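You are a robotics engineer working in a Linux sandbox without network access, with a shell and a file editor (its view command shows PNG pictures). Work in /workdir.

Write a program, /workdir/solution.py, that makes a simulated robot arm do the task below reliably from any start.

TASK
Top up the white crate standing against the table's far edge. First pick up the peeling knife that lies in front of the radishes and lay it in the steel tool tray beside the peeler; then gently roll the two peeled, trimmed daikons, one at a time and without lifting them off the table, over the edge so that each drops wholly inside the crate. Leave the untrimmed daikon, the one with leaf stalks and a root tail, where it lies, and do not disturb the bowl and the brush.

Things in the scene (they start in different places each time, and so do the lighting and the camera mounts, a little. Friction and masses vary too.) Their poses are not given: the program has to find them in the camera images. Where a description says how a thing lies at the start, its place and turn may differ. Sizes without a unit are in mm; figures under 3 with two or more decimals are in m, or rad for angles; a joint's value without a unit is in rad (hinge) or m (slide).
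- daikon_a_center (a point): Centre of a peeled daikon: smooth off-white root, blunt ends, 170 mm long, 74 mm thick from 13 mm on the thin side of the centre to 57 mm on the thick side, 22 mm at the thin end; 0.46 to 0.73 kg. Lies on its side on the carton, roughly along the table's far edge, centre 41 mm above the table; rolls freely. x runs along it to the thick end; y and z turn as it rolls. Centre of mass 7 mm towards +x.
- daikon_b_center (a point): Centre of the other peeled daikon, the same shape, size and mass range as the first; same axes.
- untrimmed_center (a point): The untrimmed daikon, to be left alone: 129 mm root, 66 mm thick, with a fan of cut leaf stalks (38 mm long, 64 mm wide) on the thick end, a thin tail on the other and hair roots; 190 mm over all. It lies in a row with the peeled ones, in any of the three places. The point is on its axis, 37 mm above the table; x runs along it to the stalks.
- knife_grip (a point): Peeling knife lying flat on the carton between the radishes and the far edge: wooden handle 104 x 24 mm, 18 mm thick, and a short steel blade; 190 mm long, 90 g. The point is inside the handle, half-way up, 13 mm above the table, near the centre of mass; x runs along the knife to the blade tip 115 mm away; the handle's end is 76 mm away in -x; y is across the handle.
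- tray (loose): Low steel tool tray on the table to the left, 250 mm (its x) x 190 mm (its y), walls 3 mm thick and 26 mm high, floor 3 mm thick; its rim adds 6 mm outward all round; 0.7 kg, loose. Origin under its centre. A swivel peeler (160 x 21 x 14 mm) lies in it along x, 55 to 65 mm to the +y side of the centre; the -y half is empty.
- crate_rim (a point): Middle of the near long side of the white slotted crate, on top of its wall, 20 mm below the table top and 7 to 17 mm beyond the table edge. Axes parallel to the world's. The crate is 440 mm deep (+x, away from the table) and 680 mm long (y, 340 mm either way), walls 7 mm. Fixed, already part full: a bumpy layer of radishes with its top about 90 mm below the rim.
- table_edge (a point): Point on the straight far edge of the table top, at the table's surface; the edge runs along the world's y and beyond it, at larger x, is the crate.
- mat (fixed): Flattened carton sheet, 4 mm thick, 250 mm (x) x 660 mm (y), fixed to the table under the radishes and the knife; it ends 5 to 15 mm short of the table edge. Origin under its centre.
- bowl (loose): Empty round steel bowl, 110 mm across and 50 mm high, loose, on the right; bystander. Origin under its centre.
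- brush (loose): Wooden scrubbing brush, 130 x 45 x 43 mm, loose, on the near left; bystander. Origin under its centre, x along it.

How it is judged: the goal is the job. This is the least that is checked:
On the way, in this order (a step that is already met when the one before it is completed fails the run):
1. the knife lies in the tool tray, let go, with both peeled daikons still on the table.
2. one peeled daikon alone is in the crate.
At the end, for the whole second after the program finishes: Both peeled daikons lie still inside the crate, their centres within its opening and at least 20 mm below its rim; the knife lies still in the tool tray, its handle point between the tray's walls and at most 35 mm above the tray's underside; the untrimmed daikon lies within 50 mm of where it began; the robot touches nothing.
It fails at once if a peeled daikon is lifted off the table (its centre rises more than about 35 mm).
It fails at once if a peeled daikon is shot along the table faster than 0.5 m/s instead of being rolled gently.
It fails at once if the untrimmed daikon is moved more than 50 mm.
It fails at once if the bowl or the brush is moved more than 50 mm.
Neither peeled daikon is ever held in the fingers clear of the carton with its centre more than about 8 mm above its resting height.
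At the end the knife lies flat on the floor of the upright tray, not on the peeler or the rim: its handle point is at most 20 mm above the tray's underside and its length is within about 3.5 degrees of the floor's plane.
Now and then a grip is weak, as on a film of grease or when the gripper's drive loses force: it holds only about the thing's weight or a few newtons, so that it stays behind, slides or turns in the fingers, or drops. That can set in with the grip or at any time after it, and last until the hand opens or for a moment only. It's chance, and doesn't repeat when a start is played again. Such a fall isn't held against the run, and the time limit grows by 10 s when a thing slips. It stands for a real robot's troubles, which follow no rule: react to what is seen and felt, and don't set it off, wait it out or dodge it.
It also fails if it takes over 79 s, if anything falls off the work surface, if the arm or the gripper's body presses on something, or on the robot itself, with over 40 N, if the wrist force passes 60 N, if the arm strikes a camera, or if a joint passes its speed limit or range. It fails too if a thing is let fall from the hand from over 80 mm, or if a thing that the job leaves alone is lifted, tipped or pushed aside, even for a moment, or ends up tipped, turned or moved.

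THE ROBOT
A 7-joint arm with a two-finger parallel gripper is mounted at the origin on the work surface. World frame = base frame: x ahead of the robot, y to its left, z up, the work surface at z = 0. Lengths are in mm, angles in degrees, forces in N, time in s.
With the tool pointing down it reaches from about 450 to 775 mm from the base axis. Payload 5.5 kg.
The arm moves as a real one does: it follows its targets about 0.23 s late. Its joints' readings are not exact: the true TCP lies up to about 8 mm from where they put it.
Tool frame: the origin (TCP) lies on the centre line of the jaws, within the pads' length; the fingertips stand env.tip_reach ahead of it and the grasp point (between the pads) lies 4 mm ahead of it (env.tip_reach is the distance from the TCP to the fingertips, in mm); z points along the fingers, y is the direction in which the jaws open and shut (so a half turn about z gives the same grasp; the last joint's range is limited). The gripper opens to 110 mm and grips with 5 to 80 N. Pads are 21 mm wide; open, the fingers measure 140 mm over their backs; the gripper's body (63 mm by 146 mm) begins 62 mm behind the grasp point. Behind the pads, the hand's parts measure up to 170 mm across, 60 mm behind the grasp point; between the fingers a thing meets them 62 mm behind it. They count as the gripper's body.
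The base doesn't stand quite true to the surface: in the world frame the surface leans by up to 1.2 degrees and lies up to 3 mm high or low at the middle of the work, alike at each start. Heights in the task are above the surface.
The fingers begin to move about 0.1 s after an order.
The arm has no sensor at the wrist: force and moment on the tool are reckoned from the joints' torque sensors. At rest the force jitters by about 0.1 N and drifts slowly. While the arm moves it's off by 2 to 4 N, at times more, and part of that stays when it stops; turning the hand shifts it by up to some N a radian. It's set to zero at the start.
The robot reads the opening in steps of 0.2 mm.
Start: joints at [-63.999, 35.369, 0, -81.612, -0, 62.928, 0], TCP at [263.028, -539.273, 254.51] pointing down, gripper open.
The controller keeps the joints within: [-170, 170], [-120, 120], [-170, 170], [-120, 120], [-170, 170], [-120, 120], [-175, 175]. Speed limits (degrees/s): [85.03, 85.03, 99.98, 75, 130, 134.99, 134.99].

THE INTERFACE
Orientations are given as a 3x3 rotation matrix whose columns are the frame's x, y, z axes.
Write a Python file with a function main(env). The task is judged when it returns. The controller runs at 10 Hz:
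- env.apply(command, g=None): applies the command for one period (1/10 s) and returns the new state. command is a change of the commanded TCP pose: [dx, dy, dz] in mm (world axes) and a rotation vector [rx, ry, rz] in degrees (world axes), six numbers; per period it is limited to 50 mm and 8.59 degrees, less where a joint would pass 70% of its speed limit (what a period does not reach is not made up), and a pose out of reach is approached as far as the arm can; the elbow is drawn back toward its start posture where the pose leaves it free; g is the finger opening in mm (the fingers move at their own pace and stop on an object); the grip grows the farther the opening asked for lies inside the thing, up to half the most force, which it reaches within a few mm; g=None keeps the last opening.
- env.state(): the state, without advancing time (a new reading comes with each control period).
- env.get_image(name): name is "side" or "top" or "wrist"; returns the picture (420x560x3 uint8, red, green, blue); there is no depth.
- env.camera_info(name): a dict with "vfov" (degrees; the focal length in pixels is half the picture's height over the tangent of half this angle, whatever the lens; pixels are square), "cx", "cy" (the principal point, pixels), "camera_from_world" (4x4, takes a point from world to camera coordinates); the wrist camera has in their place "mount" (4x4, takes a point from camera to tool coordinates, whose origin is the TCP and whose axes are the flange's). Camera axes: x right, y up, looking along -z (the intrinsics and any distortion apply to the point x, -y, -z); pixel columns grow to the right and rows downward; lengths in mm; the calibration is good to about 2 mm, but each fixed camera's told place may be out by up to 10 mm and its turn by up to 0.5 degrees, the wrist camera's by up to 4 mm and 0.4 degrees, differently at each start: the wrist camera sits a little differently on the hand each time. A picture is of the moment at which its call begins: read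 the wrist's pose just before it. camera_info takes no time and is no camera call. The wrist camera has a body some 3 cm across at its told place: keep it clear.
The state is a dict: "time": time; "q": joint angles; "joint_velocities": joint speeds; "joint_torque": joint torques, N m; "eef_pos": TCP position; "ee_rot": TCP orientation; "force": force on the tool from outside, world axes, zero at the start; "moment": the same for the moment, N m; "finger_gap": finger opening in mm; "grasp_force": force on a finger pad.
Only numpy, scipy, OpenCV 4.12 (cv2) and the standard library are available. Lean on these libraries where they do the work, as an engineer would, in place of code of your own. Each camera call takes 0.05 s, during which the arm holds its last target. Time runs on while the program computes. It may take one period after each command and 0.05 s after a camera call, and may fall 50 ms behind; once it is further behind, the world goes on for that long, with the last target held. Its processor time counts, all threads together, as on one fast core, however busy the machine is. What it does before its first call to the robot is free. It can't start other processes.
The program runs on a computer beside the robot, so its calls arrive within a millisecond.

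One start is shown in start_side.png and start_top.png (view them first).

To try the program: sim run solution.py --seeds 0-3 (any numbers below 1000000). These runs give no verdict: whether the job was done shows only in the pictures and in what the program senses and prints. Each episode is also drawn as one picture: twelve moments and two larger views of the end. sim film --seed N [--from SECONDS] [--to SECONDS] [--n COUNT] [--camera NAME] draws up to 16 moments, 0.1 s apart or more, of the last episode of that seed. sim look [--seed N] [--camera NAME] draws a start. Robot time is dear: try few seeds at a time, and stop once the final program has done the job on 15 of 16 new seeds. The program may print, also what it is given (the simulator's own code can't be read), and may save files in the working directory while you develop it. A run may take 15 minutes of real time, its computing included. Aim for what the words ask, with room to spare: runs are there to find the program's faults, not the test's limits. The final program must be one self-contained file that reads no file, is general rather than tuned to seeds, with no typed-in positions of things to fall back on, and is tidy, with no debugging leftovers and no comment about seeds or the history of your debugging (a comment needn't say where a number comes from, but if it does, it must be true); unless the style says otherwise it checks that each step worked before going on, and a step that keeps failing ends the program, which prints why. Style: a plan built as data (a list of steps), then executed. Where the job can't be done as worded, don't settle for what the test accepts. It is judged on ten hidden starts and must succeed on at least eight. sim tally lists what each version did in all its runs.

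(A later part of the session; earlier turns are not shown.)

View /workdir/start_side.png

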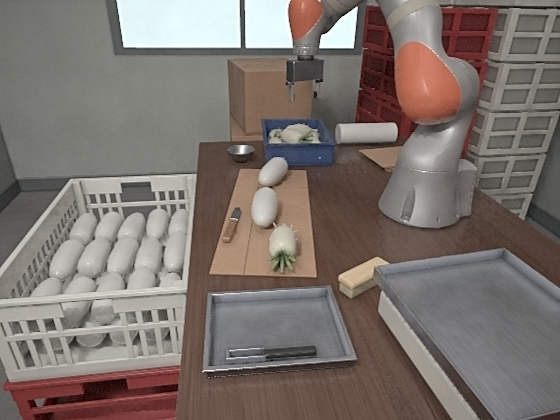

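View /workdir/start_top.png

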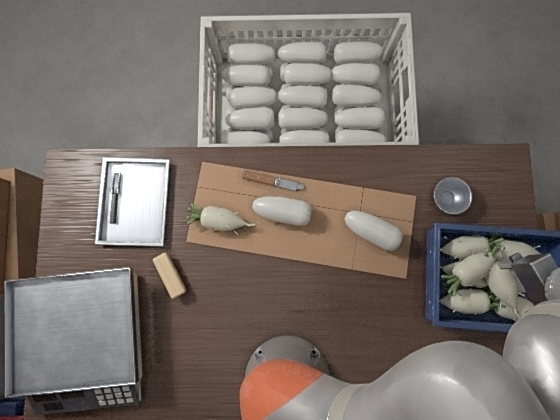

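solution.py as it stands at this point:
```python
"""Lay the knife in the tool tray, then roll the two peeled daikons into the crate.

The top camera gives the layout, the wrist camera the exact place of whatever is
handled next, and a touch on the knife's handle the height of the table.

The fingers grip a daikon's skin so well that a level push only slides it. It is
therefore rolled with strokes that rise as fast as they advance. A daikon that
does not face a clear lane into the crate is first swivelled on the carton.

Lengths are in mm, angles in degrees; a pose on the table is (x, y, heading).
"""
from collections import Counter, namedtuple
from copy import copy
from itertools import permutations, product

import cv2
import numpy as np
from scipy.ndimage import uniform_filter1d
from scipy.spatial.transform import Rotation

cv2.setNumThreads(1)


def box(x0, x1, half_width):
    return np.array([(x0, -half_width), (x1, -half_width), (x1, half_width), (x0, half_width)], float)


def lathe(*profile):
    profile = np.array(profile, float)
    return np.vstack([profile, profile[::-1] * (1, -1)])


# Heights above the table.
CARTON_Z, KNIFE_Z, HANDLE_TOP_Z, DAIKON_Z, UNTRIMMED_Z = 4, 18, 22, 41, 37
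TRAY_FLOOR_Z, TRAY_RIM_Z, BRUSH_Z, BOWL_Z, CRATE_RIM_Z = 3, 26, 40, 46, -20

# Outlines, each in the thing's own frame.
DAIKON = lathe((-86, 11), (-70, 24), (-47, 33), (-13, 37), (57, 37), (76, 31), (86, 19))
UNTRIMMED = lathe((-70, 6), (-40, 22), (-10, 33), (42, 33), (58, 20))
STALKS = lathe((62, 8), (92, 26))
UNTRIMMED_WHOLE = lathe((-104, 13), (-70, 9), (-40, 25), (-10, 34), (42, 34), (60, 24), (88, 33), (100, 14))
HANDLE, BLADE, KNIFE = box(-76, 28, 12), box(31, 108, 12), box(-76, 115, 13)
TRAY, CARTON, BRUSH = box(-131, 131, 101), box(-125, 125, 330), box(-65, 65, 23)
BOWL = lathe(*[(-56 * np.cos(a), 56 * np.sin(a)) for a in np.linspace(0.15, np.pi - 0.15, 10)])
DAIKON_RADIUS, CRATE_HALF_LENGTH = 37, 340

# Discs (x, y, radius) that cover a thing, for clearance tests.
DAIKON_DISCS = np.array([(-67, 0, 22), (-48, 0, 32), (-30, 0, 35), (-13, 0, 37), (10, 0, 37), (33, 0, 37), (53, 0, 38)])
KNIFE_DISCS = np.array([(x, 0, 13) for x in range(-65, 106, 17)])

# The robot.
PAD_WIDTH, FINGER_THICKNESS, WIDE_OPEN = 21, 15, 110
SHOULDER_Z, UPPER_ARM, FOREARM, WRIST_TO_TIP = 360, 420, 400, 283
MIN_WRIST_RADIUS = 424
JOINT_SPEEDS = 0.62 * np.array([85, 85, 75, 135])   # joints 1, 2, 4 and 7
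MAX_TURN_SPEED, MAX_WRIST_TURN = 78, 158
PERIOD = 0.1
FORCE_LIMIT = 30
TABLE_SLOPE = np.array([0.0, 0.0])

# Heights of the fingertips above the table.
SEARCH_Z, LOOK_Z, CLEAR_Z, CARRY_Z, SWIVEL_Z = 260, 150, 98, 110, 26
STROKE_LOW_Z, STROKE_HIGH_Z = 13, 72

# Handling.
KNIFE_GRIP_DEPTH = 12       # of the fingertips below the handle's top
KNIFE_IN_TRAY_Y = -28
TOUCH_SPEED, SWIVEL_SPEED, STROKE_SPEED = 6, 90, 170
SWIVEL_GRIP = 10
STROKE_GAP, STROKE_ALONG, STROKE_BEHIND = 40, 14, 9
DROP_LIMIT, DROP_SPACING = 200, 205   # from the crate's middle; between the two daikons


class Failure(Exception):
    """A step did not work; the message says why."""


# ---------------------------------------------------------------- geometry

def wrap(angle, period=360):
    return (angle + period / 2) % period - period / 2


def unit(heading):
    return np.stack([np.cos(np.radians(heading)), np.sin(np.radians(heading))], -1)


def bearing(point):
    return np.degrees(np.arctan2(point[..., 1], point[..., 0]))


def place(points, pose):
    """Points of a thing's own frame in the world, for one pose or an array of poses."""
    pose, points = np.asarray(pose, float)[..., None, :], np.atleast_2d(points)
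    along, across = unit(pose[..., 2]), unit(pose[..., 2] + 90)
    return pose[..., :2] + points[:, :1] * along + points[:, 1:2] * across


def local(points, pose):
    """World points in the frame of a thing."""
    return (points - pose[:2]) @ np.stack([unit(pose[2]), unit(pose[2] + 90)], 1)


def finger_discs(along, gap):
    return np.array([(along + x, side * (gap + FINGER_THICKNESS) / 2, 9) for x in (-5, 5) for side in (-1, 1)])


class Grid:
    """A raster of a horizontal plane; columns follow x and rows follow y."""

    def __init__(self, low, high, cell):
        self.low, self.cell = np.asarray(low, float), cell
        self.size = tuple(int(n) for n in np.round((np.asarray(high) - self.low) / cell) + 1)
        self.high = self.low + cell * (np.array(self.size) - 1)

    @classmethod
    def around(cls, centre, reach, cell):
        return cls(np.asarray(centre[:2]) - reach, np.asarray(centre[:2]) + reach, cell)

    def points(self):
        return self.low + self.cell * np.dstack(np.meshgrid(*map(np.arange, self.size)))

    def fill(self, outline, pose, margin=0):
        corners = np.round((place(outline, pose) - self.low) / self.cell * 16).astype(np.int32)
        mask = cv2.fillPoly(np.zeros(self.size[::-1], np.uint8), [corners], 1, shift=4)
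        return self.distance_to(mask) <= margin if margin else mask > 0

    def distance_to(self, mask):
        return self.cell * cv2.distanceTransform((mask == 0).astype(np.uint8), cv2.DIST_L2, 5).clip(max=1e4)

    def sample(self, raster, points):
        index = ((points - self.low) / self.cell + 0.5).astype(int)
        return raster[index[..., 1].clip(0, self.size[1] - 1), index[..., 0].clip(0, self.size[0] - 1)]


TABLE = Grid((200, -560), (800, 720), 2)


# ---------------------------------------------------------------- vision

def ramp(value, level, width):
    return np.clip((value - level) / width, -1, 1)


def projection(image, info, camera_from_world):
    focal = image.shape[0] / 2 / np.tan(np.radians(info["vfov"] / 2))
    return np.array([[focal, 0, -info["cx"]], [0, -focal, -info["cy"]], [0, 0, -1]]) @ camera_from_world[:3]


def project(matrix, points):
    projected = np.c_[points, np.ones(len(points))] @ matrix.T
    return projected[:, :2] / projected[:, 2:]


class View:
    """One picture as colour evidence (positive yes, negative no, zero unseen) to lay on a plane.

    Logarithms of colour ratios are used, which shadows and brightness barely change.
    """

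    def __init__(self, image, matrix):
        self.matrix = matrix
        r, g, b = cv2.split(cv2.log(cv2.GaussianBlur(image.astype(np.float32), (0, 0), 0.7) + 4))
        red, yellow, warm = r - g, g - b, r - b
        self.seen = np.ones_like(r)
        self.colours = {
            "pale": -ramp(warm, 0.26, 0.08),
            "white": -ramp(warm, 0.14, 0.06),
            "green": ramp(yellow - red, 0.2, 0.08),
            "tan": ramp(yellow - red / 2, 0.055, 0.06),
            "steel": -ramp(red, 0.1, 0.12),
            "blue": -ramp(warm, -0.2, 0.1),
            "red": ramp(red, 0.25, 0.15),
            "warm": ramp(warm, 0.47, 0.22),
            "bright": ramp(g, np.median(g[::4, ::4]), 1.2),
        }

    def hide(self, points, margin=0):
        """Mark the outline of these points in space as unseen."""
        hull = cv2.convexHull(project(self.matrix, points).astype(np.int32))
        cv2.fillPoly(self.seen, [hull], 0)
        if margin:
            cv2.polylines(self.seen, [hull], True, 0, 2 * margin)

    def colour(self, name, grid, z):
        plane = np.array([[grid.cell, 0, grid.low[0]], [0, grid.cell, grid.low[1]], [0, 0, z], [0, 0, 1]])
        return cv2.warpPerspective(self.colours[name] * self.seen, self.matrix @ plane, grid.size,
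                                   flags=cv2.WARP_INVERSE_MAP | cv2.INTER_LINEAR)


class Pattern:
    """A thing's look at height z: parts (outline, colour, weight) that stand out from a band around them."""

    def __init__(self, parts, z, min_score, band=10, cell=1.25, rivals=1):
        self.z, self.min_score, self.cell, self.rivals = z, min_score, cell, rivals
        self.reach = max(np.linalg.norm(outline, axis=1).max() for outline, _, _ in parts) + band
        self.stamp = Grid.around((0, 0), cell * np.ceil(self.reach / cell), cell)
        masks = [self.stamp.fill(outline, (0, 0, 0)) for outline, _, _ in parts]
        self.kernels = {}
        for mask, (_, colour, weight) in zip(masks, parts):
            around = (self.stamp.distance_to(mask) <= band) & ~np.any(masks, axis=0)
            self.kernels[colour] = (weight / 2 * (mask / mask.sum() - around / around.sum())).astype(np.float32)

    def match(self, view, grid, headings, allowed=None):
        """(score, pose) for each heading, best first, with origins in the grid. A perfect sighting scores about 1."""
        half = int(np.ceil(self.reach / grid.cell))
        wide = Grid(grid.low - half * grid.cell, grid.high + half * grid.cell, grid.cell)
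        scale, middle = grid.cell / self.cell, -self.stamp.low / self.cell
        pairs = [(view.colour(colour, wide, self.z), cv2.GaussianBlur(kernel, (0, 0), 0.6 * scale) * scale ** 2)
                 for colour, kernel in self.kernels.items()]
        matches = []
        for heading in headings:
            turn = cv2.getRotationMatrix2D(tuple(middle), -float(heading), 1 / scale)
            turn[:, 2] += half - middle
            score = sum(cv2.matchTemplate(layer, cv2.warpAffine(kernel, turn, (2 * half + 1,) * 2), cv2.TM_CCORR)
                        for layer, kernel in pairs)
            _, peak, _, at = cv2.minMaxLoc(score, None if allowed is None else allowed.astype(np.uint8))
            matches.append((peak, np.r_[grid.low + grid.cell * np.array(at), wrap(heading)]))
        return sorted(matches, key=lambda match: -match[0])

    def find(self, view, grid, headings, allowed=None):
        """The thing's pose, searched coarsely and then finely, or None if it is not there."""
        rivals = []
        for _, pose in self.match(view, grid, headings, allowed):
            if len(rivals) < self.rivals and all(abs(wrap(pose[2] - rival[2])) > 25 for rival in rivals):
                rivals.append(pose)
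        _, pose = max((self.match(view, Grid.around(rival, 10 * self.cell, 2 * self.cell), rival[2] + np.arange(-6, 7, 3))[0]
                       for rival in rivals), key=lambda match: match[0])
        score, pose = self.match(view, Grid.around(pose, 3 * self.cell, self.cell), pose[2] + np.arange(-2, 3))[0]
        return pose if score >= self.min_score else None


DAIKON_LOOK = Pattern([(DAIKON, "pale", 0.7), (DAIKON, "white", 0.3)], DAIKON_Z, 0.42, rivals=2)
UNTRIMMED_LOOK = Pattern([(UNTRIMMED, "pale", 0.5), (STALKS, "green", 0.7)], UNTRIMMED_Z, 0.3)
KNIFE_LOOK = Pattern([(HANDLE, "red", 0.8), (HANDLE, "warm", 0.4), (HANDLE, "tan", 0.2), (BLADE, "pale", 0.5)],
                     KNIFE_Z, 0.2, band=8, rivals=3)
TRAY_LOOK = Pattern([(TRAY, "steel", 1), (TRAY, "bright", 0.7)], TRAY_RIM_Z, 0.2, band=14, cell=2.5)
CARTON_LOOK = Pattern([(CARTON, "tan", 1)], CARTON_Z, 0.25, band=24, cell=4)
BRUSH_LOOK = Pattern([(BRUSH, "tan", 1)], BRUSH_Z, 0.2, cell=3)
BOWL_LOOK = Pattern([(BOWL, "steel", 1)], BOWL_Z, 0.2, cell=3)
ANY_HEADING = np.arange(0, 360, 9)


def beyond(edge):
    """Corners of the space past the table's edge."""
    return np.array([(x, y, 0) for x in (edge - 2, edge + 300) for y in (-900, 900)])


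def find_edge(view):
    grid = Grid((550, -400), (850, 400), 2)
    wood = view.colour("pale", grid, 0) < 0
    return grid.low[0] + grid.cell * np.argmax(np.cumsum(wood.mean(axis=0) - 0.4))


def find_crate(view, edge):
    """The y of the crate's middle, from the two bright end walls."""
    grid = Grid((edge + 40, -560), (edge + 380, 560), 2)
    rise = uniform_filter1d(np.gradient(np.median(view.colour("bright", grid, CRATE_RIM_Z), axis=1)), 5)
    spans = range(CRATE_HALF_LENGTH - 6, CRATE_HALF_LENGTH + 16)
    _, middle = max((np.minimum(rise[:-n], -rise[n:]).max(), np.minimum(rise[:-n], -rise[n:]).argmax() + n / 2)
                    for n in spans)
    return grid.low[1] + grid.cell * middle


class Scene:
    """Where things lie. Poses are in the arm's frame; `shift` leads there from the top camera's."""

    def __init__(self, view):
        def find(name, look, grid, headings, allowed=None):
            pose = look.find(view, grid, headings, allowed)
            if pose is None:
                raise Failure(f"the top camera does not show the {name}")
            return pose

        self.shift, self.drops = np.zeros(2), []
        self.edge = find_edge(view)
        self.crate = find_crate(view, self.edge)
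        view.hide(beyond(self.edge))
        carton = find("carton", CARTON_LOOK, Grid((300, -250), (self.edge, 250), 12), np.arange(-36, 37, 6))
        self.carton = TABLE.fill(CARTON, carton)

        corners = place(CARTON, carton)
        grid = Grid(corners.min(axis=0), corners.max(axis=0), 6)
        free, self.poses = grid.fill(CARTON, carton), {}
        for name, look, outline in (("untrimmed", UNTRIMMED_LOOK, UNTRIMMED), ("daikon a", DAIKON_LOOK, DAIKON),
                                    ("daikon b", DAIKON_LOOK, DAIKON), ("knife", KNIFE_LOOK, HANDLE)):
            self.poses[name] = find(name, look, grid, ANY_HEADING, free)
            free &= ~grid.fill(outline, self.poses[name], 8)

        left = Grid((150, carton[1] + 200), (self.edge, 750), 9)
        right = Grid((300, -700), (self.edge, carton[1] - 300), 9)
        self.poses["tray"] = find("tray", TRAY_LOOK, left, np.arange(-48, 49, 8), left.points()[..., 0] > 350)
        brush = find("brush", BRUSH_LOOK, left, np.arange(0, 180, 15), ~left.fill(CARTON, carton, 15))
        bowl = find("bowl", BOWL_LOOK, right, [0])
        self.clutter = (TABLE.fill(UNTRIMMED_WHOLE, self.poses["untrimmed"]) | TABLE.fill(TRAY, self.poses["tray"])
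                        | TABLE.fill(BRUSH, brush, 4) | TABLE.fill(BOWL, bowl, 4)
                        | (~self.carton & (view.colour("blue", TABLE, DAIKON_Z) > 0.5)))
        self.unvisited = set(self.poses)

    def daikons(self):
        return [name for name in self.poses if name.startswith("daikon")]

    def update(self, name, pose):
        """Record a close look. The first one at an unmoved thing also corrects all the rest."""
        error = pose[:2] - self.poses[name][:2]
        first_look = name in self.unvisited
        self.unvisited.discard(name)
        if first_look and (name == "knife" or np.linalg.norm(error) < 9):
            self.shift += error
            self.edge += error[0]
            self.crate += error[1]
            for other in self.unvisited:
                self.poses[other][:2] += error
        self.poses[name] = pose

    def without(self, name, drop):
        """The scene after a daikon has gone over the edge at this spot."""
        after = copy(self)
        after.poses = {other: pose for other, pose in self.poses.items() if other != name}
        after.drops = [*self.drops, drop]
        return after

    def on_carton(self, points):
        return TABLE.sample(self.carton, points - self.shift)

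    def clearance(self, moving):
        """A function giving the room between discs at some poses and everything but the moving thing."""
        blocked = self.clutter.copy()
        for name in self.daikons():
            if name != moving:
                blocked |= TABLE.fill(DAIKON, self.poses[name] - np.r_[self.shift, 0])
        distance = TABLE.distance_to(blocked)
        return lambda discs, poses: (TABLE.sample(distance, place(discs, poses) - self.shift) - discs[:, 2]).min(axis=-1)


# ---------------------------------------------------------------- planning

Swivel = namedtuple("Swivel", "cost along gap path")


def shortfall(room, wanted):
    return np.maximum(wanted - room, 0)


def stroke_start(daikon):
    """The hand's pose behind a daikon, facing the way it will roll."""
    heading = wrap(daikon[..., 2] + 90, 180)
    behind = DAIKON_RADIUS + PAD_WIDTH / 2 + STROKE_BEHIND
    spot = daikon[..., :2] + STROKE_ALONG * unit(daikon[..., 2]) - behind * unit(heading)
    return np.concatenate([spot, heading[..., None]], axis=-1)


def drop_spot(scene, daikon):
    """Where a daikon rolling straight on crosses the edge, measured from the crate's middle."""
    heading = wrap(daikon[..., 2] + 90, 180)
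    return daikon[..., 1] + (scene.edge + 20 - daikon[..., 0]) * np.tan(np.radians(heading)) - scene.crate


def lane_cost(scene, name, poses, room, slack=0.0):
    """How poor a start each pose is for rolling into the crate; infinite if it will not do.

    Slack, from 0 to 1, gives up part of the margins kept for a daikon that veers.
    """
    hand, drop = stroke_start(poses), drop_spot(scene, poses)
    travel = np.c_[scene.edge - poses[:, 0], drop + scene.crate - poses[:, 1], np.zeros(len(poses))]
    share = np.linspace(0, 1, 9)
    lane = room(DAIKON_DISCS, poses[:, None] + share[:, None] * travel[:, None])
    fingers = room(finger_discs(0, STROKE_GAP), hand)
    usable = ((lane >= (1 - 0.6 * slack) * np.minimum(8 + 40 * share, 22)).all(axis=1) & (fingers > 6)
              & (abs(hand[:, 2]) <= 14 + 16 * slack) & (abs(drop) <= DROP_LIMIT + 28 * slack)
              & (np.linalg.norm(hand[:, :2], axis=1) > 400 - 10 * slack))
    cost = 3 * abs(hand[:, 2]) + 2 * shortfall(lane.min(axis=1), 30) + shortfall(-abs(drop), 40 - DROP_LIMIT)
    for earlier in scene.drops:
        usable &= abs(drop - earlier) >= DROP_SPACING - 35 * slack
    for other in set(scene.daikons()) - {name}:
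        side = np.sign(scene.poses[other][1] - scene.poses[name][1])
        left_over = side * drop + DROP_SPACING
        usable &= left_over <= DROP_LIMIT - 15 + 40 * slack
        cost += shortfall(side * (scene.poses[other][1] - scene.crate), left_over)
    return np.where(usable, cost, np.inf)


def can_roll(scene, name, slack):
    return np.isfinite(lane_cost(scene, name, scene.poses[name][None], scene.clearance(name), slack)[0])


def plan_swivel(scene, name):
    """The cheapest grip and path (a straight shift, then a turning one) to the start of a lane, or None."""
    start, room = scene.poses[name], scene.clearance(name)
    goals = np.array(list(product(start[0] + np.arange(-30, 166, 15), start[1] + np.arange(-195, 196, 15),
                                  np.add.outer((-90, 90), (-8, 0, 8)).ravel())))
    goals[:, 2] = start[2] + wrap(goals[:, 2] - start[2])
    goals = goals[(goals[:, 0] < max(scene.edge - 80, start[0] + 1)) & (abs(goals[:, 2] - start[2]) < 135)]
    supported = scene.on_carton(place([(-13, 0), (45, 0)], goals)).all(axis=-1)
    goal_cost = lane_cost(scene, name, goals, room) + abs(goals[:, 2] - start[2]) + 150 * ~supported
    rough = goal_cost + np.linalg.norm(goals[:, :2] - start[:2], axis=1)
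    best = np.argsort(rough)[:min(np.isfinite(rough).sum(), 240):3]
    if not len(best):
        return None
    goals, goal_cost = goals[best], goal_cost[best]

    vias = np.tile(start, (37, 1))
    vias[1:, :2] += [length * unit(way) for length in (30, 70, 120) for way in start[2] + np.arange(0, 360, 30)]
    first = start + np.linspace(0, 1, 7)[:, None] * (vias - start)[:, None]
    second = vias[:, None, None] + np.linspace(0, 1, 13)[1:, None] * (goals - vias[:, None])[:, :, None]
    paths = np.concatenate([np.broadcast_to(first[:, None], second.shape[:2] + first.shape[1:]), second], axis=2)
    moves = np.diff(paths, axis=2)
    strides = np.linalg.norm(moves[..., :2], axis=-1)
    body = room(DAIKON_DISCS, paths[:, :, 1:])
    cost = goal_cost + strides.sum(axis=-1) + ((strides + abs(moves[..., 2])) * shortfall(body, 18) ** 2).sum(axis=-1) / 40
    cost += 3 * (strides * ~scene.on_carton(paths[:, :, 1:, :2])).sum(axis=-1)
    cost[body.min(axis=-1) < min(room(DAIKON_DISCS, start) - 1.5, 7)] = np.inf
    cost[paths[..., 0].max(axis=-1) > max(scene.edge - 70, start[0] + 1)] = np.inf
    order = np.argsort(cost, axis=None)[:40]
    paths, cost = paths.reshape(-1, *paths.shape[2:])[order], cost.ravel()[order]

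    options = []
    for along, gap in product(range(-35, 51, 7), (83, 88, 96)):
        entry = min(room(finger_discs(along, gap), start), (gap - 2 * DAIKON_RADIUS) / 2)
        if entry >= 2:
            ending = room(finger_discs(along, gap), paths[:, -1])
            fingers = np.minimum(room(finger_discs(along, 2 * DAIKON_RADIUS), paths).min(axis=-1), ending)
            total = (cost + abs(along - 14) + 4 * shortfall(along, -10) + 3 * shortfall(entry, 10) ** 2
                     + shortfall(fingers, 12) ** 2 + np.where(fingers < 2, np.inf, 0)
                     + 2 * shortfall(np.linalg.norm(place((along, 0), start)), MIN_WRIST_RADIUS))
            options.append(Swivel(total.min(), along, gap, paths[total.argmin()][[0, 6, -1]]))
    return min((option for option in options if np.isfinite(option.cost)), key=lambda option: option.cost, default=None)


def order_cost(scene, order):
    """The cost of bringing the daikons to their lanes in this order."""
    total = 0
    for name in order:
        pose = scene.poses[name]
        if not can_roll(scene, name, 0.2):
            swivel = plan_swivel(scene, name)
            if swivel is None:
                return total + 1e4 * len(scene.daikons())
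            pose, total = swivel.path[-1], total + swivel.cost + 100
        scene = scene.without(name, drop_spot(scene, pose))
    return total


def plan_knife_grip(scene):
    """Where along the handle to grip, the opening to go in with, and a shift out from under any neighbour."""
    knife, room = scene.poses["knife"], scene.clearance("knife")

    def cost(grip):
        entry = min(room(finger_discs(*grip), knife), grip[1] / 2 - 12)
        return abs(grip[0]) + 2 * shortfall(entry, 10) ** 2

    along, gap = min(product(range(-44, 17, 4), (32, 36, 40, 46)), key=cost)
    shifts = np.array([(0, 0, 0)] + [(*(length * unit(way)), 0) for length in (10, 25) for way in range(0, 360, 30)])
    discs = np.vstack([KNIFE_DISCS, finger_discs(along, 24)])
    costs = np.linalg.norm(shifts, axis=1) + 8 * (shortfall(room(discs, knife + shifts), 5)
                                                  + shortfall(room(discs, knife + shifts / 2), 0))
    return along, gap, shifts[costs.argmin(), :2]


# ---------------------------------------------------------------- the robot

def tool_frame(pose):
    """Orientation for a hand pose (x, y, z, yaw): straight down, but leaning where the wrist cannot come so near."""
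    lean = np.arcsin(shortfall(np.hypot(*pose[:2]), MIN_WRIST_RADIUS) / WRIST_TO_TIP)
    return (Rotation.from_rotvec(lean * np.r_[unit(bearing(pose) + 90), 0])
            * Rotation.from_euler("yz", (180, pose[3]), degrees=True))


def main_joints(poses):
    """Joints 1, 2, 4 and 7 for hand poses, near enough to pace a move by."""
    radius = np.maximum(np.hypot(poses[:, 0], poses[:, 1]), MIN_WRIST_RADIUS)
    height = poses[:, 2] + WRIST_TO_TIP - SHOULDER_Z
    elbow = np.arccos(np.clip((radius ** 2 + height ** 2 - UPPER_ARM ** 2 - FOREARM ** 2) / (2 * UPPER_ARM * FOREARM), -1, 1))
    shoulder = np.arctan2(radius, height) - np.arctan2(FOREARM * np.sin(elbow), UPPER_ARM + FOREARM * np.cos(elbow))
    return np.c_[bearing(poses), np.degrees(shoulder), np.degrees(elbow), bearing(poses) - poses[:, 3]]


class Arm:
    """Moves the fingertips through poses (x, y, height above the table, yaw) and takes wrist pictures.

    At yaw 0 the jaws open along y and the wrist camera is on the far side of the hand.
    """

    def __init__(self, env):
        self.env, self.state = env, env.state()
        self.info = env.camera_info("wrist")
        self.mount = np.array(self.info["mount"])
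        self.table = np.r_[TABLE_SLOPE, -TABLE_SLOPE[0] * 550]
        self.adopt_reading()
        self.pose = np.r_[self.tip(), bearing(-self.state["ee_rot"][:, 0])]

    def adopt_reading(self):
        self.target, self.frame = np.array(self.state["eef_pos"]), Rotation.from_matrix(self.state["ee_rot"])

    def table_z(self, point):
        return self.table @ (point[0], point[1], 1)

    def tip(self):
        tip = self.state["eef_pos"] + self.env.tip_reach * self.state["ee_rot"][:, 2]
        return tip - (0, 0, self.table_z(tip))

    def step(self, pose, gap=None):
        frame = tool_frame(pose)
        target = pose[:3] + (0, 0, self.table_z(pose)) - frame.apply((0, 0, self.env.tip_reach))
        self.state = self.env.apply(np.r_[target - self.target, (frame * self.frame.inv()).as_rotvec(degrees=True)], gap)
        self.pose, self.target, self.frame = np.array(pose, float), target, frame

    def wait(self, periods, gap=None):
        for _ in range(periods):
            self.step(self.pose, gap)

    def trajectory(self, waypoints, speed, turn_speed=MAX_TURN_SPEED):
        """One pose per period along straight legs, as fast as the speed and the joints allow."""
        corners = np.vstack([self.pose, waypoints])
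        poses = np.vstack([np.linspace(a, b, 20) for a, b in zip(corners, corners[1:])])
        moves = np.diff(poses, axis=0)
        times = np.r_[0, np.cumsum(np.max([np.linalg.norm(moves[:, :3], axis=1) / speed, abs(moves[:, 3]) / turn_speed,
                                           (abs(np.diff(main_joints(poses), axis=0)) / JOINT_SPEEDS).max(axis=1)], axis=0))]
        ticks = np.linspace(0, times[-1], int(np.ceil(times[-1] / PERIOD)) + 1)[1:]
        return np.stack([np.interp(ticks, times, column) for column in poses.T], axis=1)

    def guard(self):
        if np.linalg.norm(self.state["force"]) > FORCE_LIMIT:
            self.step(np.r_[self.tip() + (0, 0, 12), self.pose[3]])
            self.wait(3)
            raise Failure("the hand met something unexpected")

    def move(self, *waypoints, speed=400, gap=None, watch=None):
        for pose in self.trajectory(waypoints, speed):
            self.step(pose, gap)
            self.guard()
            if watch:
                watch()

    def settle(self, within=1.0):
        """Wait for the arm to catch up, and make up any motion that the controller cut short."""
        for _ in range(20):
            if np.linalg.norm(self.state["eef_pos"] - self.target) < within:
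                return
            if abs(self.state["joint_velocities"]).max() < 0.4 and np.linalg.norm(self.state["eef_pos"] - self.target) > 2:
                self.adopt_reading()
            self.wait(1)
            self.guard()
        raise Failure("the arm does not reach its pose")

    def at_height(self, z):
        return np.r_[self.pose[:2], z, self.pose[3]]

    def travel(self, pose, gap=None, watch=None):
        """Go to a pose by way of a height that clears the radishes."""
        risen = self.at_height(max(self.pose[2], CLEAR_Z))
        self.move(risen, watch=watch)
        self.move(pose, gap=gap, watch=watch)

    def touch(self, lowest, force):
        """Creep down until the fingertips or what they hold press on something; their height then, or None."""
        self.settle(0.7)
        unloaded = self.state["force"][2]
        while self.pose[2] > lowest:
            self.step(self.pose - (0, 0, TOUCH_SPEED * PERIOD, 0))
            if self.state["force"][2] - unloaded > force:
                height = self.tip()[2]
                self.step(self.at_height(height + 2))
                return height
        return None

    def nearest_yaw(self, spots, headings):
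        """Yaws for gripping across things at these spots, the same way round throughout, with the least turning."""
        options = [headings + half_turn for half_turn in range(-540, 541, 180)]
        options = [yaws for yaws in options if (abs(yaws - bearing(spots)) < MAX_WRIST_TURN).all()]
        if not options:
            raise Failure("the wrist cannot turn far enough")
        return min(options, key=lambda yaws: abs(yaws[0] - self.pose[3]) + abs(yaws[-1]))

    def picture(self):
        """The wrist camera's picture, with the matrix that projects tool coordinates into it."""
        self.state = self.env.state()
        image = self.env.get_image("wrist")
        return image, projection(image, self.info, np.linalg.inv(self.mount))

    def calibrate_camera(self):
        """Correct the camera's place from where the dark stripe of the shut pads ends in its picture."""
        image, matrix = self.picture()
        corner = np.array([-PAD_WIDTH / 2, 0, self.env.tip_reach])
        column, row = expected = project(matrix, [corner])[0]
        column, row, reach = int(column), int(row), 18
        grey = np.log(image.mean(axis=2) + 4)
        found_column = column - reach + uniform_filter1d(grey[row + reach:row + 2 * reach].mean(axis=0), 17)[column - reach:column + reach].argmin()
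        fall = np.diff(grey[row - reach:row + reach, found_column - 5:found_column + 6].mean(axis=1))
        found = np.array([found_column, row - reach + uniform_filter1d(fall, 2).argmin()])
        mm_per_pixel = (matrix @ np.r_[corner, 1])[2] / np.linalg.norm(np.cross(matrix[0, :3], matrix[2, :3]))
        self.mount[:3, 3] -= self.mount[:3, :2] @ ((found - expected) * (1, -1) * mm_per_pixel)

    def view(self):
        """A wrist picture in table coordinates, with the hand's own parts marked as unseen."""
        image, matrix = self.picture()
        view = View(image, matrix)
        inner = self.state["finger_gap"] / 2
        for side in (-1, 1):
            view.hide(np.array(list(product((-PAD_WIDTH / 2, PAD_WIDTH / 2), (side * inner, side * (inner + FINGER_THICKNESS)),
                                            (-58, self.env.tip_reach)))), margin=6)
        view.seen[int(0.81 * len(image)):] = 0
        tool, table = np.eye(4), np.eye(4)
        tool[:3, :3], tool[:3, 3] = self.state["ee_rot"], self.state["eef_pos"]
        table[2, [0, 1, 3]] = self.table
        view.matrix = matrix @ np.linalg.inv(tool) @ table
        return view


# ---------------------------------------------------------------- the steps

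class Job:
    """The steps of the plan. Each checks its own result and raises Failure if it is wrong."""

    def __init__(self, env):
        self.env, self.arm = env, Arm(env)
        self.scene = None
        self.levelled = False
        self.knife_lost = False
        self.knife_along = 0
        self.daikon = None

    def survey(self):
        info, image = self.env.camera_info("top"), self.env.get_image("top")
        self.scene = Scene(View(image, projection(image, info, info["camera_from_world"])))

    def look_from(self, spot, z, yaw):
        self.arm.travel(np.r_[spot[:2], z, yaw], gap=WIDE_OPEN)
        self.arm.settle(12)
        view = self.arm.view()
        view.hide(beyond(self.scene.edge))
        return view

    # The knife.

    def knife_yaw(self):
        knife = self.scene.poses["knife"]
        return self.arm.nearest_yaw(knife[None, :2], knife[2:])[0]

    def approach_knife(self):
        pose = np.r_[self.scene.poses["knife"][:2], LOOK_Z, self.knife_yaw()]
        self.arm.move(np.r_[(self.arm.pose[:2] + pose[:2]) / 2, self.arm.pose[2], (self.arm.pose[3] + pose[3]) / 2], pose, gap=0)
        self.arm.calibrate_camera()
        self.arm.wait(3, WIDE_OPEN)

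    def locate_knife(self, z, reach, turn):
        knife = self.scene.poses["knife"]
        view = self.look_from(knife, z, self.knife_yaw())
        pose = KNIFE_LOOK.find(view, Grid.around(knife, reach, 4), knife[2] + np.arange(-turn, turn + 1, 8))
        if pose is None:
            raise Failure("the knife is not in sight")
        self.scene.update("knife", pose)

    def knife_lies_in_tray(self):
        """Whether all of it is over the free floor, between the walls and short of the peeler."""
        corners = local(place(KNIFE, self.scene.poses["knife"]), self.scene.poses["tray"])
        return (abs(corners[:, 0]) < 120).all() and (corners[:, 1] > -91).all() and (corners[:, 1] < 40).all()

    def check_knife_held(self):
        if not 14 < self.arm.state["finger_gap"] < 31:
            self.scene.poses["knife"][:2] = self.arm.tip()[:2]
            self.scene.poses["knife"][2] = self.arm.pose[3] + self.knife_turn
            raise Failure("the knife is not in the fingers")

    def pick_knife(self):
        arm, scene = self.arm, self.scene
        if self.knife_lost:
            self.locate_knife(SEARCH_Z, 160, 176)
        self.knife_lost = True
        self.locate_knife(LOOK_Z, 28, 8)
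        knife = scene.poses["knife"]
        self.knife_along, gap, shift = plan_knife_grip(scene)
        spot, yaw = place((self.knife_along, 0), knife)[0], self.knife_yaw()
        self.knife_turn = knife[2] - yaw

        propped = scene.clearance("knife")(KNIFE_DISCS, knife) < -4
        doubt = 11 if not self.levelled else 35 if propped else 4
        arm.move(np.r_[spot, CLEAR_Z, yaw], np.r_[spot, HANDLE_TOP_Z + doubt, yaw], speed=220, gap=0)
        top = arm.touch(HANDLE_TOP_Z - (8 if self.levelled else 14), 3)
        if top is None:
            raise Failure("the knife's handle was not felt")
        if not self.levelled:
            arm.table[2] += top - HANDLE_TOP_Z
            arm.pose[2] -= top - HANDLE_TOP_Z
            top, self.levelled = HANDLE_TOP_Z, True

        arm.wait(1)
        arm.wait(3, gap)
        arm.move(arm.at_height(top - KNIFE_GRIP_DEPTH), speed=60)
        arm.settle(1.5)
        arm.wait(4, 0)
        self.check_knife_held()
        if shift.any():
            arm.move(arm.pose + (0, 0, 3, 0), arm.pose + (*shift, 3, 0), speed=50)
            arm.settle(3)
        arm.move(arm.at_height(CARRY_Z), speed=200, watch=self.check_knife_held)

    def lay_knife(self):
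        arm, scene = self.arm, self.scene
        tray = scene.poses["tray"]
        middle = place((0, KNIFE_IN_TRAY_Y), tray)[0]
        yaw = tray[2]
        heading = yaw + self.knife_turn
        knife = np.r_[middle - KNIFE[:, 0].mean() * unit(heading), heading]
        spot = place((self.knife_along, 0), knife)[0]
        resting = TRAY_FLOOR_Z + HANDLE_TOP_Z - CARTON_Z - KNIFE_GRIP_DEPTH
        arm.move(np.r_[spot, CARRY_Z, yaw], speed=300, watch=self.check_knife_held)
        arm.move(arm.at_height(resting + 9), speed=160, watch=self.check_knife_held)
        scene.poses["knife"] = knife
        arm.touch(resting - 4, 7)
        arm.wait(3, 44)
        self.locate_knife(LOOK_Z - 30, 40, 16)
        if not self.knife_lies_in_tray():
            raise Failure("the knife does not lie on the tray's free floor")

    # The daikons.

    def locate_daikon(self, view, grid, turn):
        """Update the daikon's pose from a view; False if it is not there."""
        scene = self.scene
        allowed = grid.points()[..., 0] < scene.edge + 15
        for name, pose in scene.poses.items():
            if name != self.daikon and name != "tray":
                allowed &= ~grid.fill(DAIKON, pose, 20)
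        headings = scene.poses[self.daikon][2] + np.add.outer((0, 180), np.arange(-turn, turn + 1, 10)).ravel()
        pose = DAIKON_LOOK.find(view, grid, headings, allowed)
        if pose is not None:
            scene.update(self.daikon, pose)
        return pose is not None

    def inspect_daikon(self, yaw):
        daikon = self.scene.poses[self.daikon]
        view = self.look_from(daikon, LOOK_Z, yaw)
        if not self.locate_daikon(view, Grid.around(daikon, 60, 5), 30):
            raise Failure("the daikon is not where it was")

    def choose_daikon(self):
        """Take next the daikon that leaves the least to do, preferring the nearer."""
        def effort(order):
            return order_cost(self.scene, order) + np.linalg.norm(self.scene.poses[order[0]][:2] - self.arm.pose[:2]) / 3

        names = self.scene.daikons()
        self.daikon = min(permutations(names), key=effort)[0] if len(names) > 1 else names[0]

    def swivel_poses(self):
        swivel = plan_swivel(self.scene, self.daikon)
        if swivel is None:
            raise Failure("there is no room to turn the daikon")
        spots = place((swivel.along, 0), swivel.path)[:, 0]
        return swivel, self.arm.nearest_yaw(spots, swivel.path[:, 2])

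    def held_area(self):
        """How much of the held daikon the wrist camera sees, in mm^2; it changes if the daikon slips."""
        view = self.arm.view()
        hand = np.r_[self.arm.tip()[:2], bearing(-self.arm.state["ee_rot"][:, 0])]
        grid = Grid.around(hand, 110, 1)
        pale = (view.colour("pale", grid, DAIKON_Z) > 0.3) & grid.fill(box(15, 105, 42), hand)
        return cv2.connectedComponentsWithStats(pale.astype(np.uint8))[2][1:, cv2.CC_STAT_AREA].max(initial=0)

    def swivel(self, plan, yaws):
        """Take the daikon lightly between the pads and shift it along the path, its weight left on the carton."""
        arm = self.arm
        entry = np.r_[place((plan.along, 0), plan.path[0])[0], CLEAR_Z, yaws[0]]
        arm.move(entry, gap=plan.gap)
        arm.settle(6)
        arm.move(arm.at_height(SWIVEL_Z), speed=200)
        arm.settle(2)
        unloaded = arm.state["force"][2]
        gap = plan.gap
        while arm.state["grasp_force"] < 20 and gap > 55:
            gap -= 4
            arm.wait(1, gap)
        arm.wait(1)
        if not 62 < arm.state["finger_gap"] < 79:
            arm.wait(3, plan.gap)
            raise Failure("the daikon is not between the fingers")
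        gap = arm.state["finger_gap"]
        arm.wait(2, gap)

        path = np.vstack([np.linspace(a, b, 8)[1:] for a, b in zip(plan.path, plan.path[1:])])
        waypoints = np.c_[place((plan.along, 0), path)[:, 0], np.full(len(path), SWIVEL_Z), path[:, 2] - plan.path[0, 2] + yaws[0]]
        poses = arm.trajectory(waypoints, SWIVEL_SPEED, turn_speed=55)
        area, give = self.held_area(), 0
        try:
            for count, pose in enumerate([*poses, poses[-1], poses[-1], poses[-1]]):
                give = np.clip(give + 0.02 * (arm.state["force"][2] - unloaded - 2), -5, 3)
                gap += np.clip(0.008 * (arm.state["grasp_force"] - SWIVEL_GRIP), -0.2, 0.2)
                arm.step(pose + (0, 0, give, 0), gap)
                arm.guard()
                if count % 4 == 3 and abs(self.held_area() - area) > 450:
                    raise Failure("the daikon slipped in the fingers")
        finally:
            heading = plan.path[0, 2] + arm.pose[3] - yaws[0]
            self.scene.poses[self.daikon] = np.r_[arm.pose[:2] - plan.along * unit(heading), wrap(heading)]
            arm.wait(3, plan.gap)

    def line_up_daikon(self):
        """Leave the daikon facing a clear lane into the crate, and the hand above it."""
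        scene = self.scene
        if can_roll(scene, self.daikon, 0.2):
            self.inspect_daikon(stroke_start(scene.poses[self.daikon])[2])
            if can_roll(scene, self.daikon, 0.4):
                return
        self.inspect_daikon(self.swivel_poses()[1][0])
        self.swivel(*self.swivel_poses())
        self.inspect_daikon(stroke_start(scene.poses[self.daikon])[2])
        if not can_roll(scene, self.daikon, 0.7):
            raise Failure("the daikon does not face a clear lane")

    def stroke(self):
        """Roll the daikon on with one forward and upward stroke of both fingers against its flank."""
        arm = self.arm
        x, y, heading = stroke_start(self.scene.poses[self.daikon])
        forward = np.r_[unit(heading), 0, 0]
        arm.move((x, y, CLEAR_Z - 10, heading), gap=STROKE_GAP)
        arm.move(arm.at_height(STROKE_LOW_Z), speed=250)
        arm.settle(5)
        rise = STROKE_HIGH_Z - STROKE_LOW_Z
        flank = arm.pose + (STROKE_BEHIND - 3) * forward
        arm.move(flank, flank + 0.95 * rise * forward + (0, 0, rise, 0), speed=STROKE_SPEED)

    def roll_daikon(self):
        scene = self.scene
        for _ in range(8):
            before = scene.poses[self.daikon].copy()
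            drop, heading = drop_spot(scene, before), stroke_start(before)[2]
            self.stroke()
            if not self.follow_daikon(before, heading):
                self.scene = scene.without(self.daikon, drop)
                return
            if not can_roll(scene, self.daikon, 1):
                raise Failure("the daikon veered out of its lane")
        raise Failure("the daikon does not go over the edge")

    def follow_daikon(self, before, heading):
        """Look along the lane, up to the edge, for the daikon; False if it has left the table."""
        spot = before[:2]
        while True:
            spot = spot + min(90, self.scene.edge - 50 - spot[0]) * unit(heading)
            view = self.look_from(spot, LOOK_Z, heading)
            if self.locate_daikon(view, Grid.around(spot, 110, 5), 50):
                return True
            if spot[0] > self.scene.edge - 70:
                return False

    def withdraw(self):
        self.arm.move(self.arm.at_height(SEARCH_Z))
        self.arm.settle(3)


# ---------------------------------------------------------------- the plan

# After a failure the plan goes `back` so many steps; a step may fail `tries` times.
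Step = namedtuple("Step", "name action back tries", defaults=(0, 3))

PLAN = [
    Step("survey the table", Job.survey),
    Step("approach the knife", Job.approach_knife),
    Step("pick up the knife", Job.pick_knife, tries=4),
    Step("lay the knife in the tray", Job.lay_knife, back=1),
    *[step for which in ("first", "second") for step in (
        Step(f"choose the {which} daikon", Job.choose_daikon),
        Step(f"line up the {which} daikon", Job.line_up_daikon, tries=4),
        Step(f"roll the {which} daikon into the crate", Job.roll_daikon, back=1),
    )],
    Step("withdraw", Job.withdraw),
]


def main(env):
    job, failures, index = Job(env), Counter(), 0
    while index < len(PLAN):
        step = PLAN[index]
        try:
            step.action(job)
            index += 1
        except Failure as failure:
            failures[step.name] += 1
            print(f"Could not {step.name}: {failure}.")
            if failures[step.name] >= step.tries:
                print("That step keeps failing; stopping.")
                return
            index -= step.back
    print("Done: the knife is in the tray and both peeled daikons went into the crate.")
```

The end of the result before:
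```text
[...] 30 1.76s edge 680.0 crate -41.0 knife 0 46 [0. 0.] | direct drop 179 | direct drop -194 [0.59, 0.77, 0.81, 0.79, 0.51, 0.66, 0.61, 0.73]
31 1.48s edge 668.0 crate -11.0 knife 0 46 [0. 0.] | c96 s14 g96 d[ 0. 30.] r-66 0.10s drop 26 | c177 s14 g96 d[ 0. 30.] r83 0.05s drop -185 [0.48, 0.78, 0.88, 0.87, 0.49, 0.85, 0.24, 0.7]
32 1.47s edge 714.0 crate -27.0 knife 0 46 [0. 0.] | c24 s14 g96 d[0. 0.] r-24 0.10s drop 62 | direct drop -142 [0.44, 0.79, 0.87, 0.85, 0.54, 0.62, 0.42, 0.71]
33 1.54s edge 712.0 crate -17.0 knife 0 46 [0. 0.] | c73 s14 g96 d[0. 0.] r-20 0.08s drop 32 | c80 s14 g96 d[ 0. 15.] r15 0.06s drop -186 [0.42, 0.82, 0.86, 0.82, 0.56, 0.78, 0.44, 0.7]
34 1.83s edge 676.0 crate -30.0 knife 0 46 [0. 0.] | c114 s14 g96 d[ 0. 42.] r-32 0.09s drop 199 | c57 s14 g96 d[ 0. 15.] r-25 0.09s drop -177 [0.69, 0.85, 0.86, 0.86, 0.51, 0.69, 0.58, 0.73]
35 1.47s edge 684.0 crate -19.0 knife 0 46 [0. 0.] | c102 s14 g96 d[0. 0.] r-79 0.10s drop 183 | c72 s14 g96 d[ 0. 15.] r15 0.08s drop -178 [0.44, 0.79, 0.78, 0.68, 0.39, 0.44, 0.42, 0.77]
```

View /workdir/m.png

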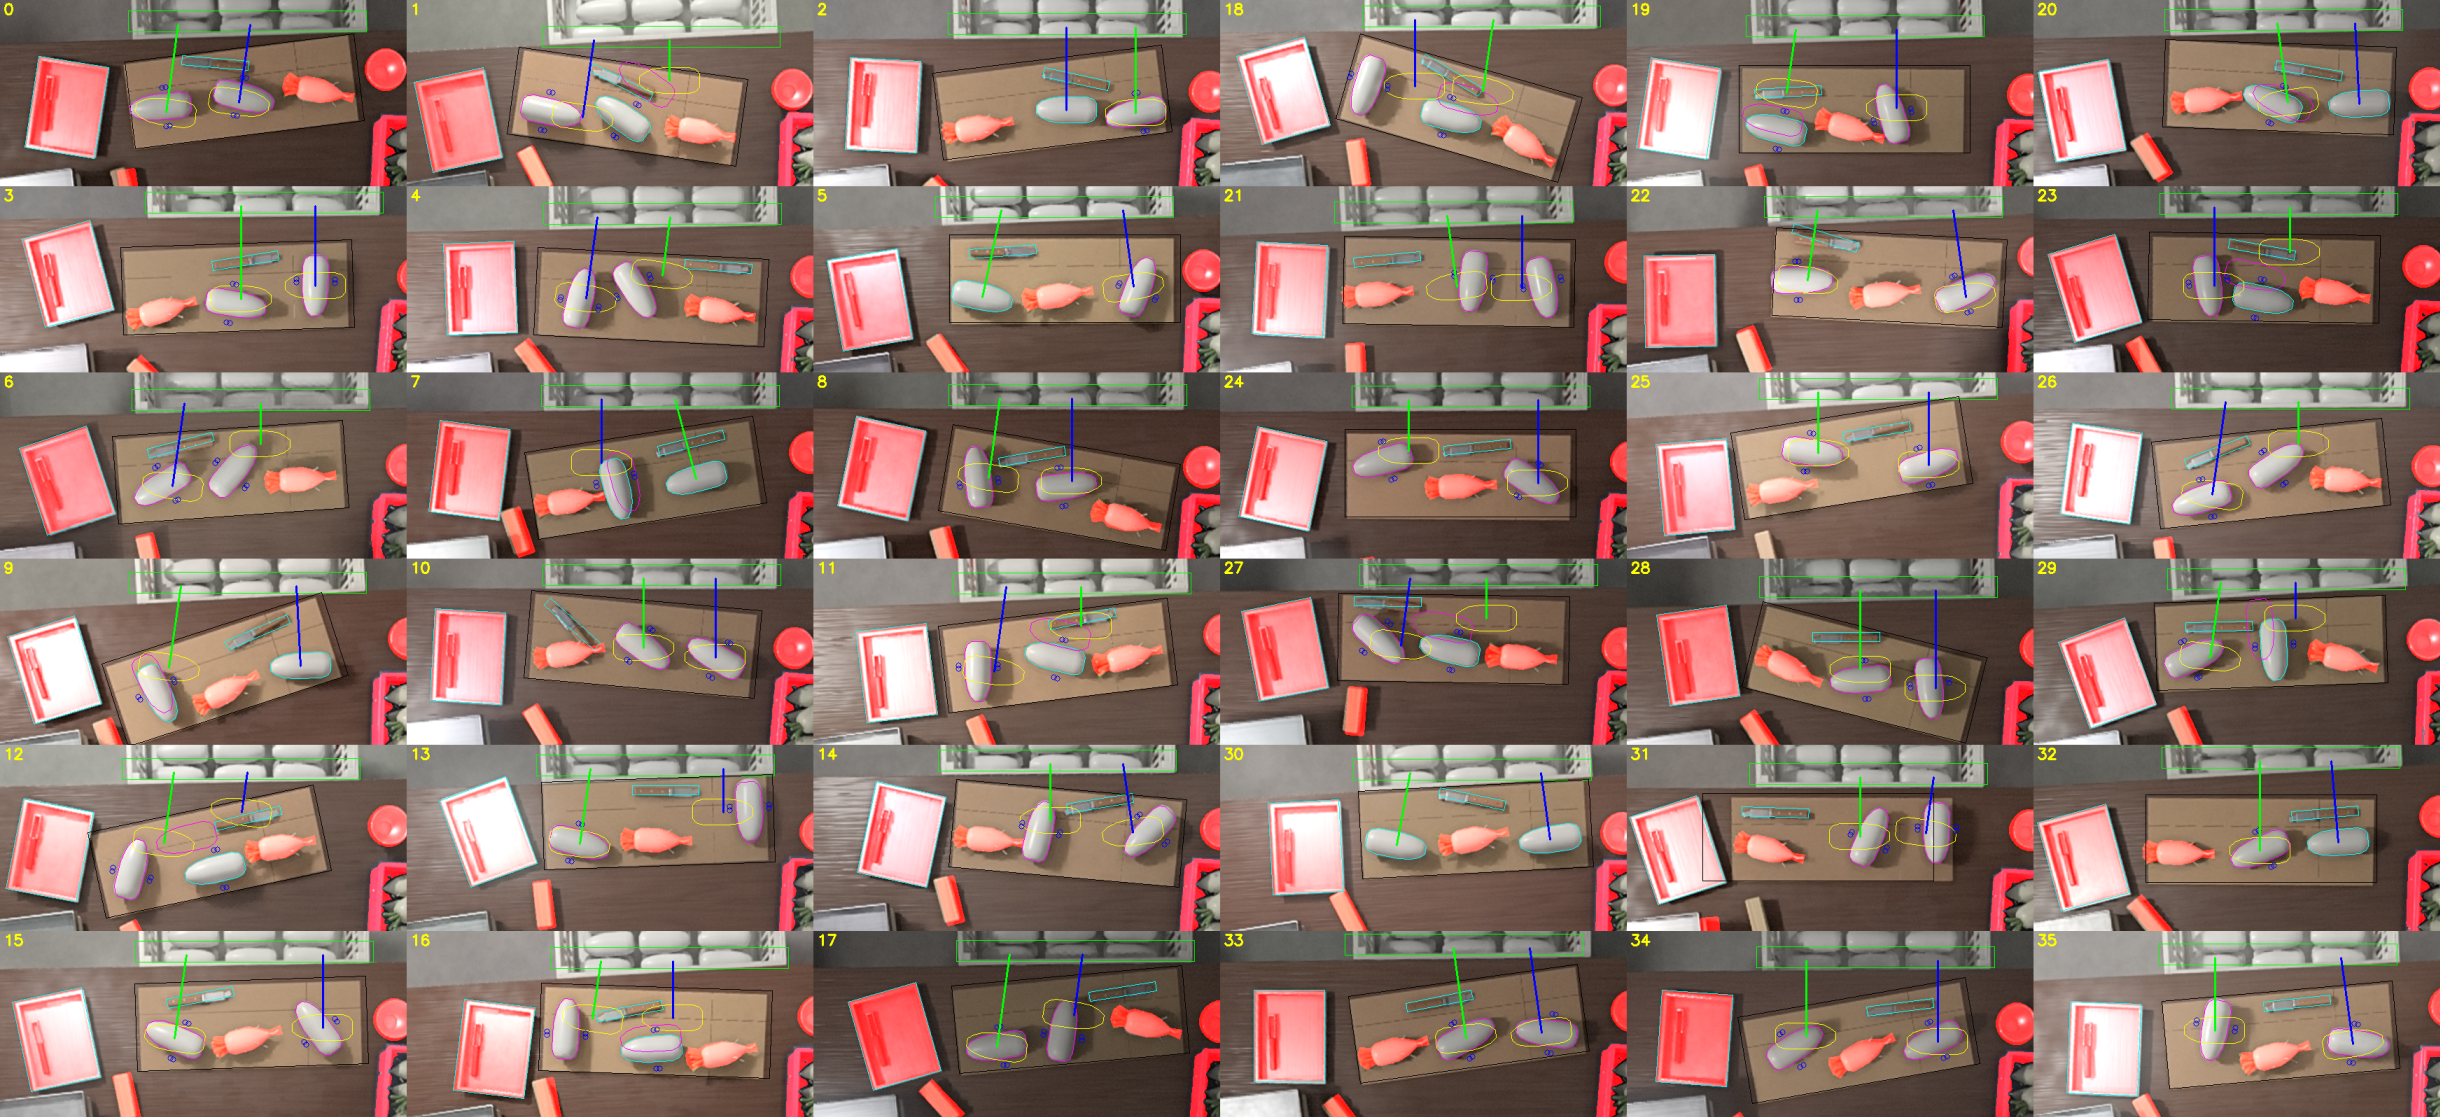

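```bash
cd /workdir; python3 - <<'E'
exec(open('ed.py').read())
rep("CARTON_Z, 0.25, band=24, cell=4)","CARTON_Z, 0.25, band=70, cell=5)")
rep('Pattern([(BRUSH, "tan", 1)], BRUSH_Z','Pattern([(BRUSH, "tan", 1), (BRUSH, "warm", 0.3), (BRUSH, "bright", 0.3)], BRUSH_Z')
rep("self.locate_knife(LOOK_Z, 28, 8)","self.locate_knife(LOOK_Z, 32, 16)")
save()
E
python3 t2.py 31 32
sed '/^def main/,$d' solution.py > lean.py; cat >> lean.py <<'E'
def main(env):
    np.set_printoptions(precision=3,suppress=True)
    j=Job(env); j.survey(); a=j.arm; sc=j.scene
    m0=a.mount.copy(); j.approach_knife(); print('mount',(a.mount-m0)[:3,3])
    k=sc.poses['knife'].copy(); j.locate_knife(LOOK_Z,32,16); print('shift',sc.shift,k,sc.poses['knife'],sc.edge)
    d=TABLE.distance_to(sc.clutter|TABLE.fill(KNIFE,k)|TABLE.fill(DAIKON,sc.poses['daikon a'])|TABLE.fill(DAIKON,sc.poses['daikon b']))
    P=TABLE.points(); e=np.maximum(TABLE.distance_to(sc.carton),TABLE.distance_to(~sc.carton)); R=[]
    ok=(d>85)&(e>25)&(P[...,0]<sc.edge-25)&(np.hypot(P[...,0],P[...,1])>430)
    for t in [(660,-330),(330,-280),(350,250),(660,300)]:
        p=P[ok][np.linalg.norm(P[ok]-t,axis=1).argmin()]; c=4*sc.on_carton(p+sc.shift); p=p+sc.shift
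        a.travel(np.r_[p,CLEAR_Z,0],gap=0); a.move(np.r_[p,16+c,0],speed=200)
        h=a.touch(-14,3); print(p,c,h); R.append((*p,h-c))
    R=np.array(R); A=np.c_[R[:,0]-550,R[:,1],np.ones(4)]; x=np.linalg.lstsq(A,R[:,2])[0]; print('plane',x*[1000,1000,1],A@x-R[:,2])
E
sim run lean.py --seeds 7-9
```

```text
31 2.08s edge 668.0 crate -11.0 knife 0 46 [0. 0.] | c82 s14 g96 d[0. 0.] r-58 0.17s drop 20 | c122 s14 g96 d[0. 0.] r-89 0.08s drop -193 [0.49, 0.78, 0.88, 0.87, 0.49, 0.85, 0.41, 0.7]
seed 7: stopped at 0.00 s: the program stopped with an error, or used up its computing time (0.0 s)
  peaks (forces smoothed over 0.04 s; joint_speed as a share of its limit): {'wrist_N': 0.0, 'joint_speed': 0.0}
  printed:
    Traceback (most recent call last):
      File "/workdir/lean.py", line 471, in main
        j=Job(env); j.survey(); a=j.arm; sc=j.scene
          ^^^
    NameError: name 'Job' is not defined
seed 8: stopped at 0.00 s: the program stopped with an error, or used up its computing time (0.0 s)
  peaks (forces smoothed over 0.04 s; joint_speed as a share of its limit): {'wrist_N': 0.0, 'joint_speed': 0.0}
  printed:
    Traceback (most recent call last):
      File "/workdir/lean.py", line 471, in main
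        j=Job(env); j.survey(); a=j.arm; sc=j.scene
          ^^^
    NameError: name 'Job' is not defined
seed 9: stopped at 0.00 s: the program stopped with an error, or used up its computing time (0.0 s)
  peaks (forces smoothed over 0.04 s; joint_speed as a share of its limit): {'wrist_N': 0.0, 'joint_speed': 0.0}
  printed:
    Traceback (most recent call last):
      File "/workdir/lean.py", line 471, in main
        j=Job(env); j.survey(); a=j.arm; sc=j.scene
          ^^^
    NameError: name 'Job' is not defined
3 run
```

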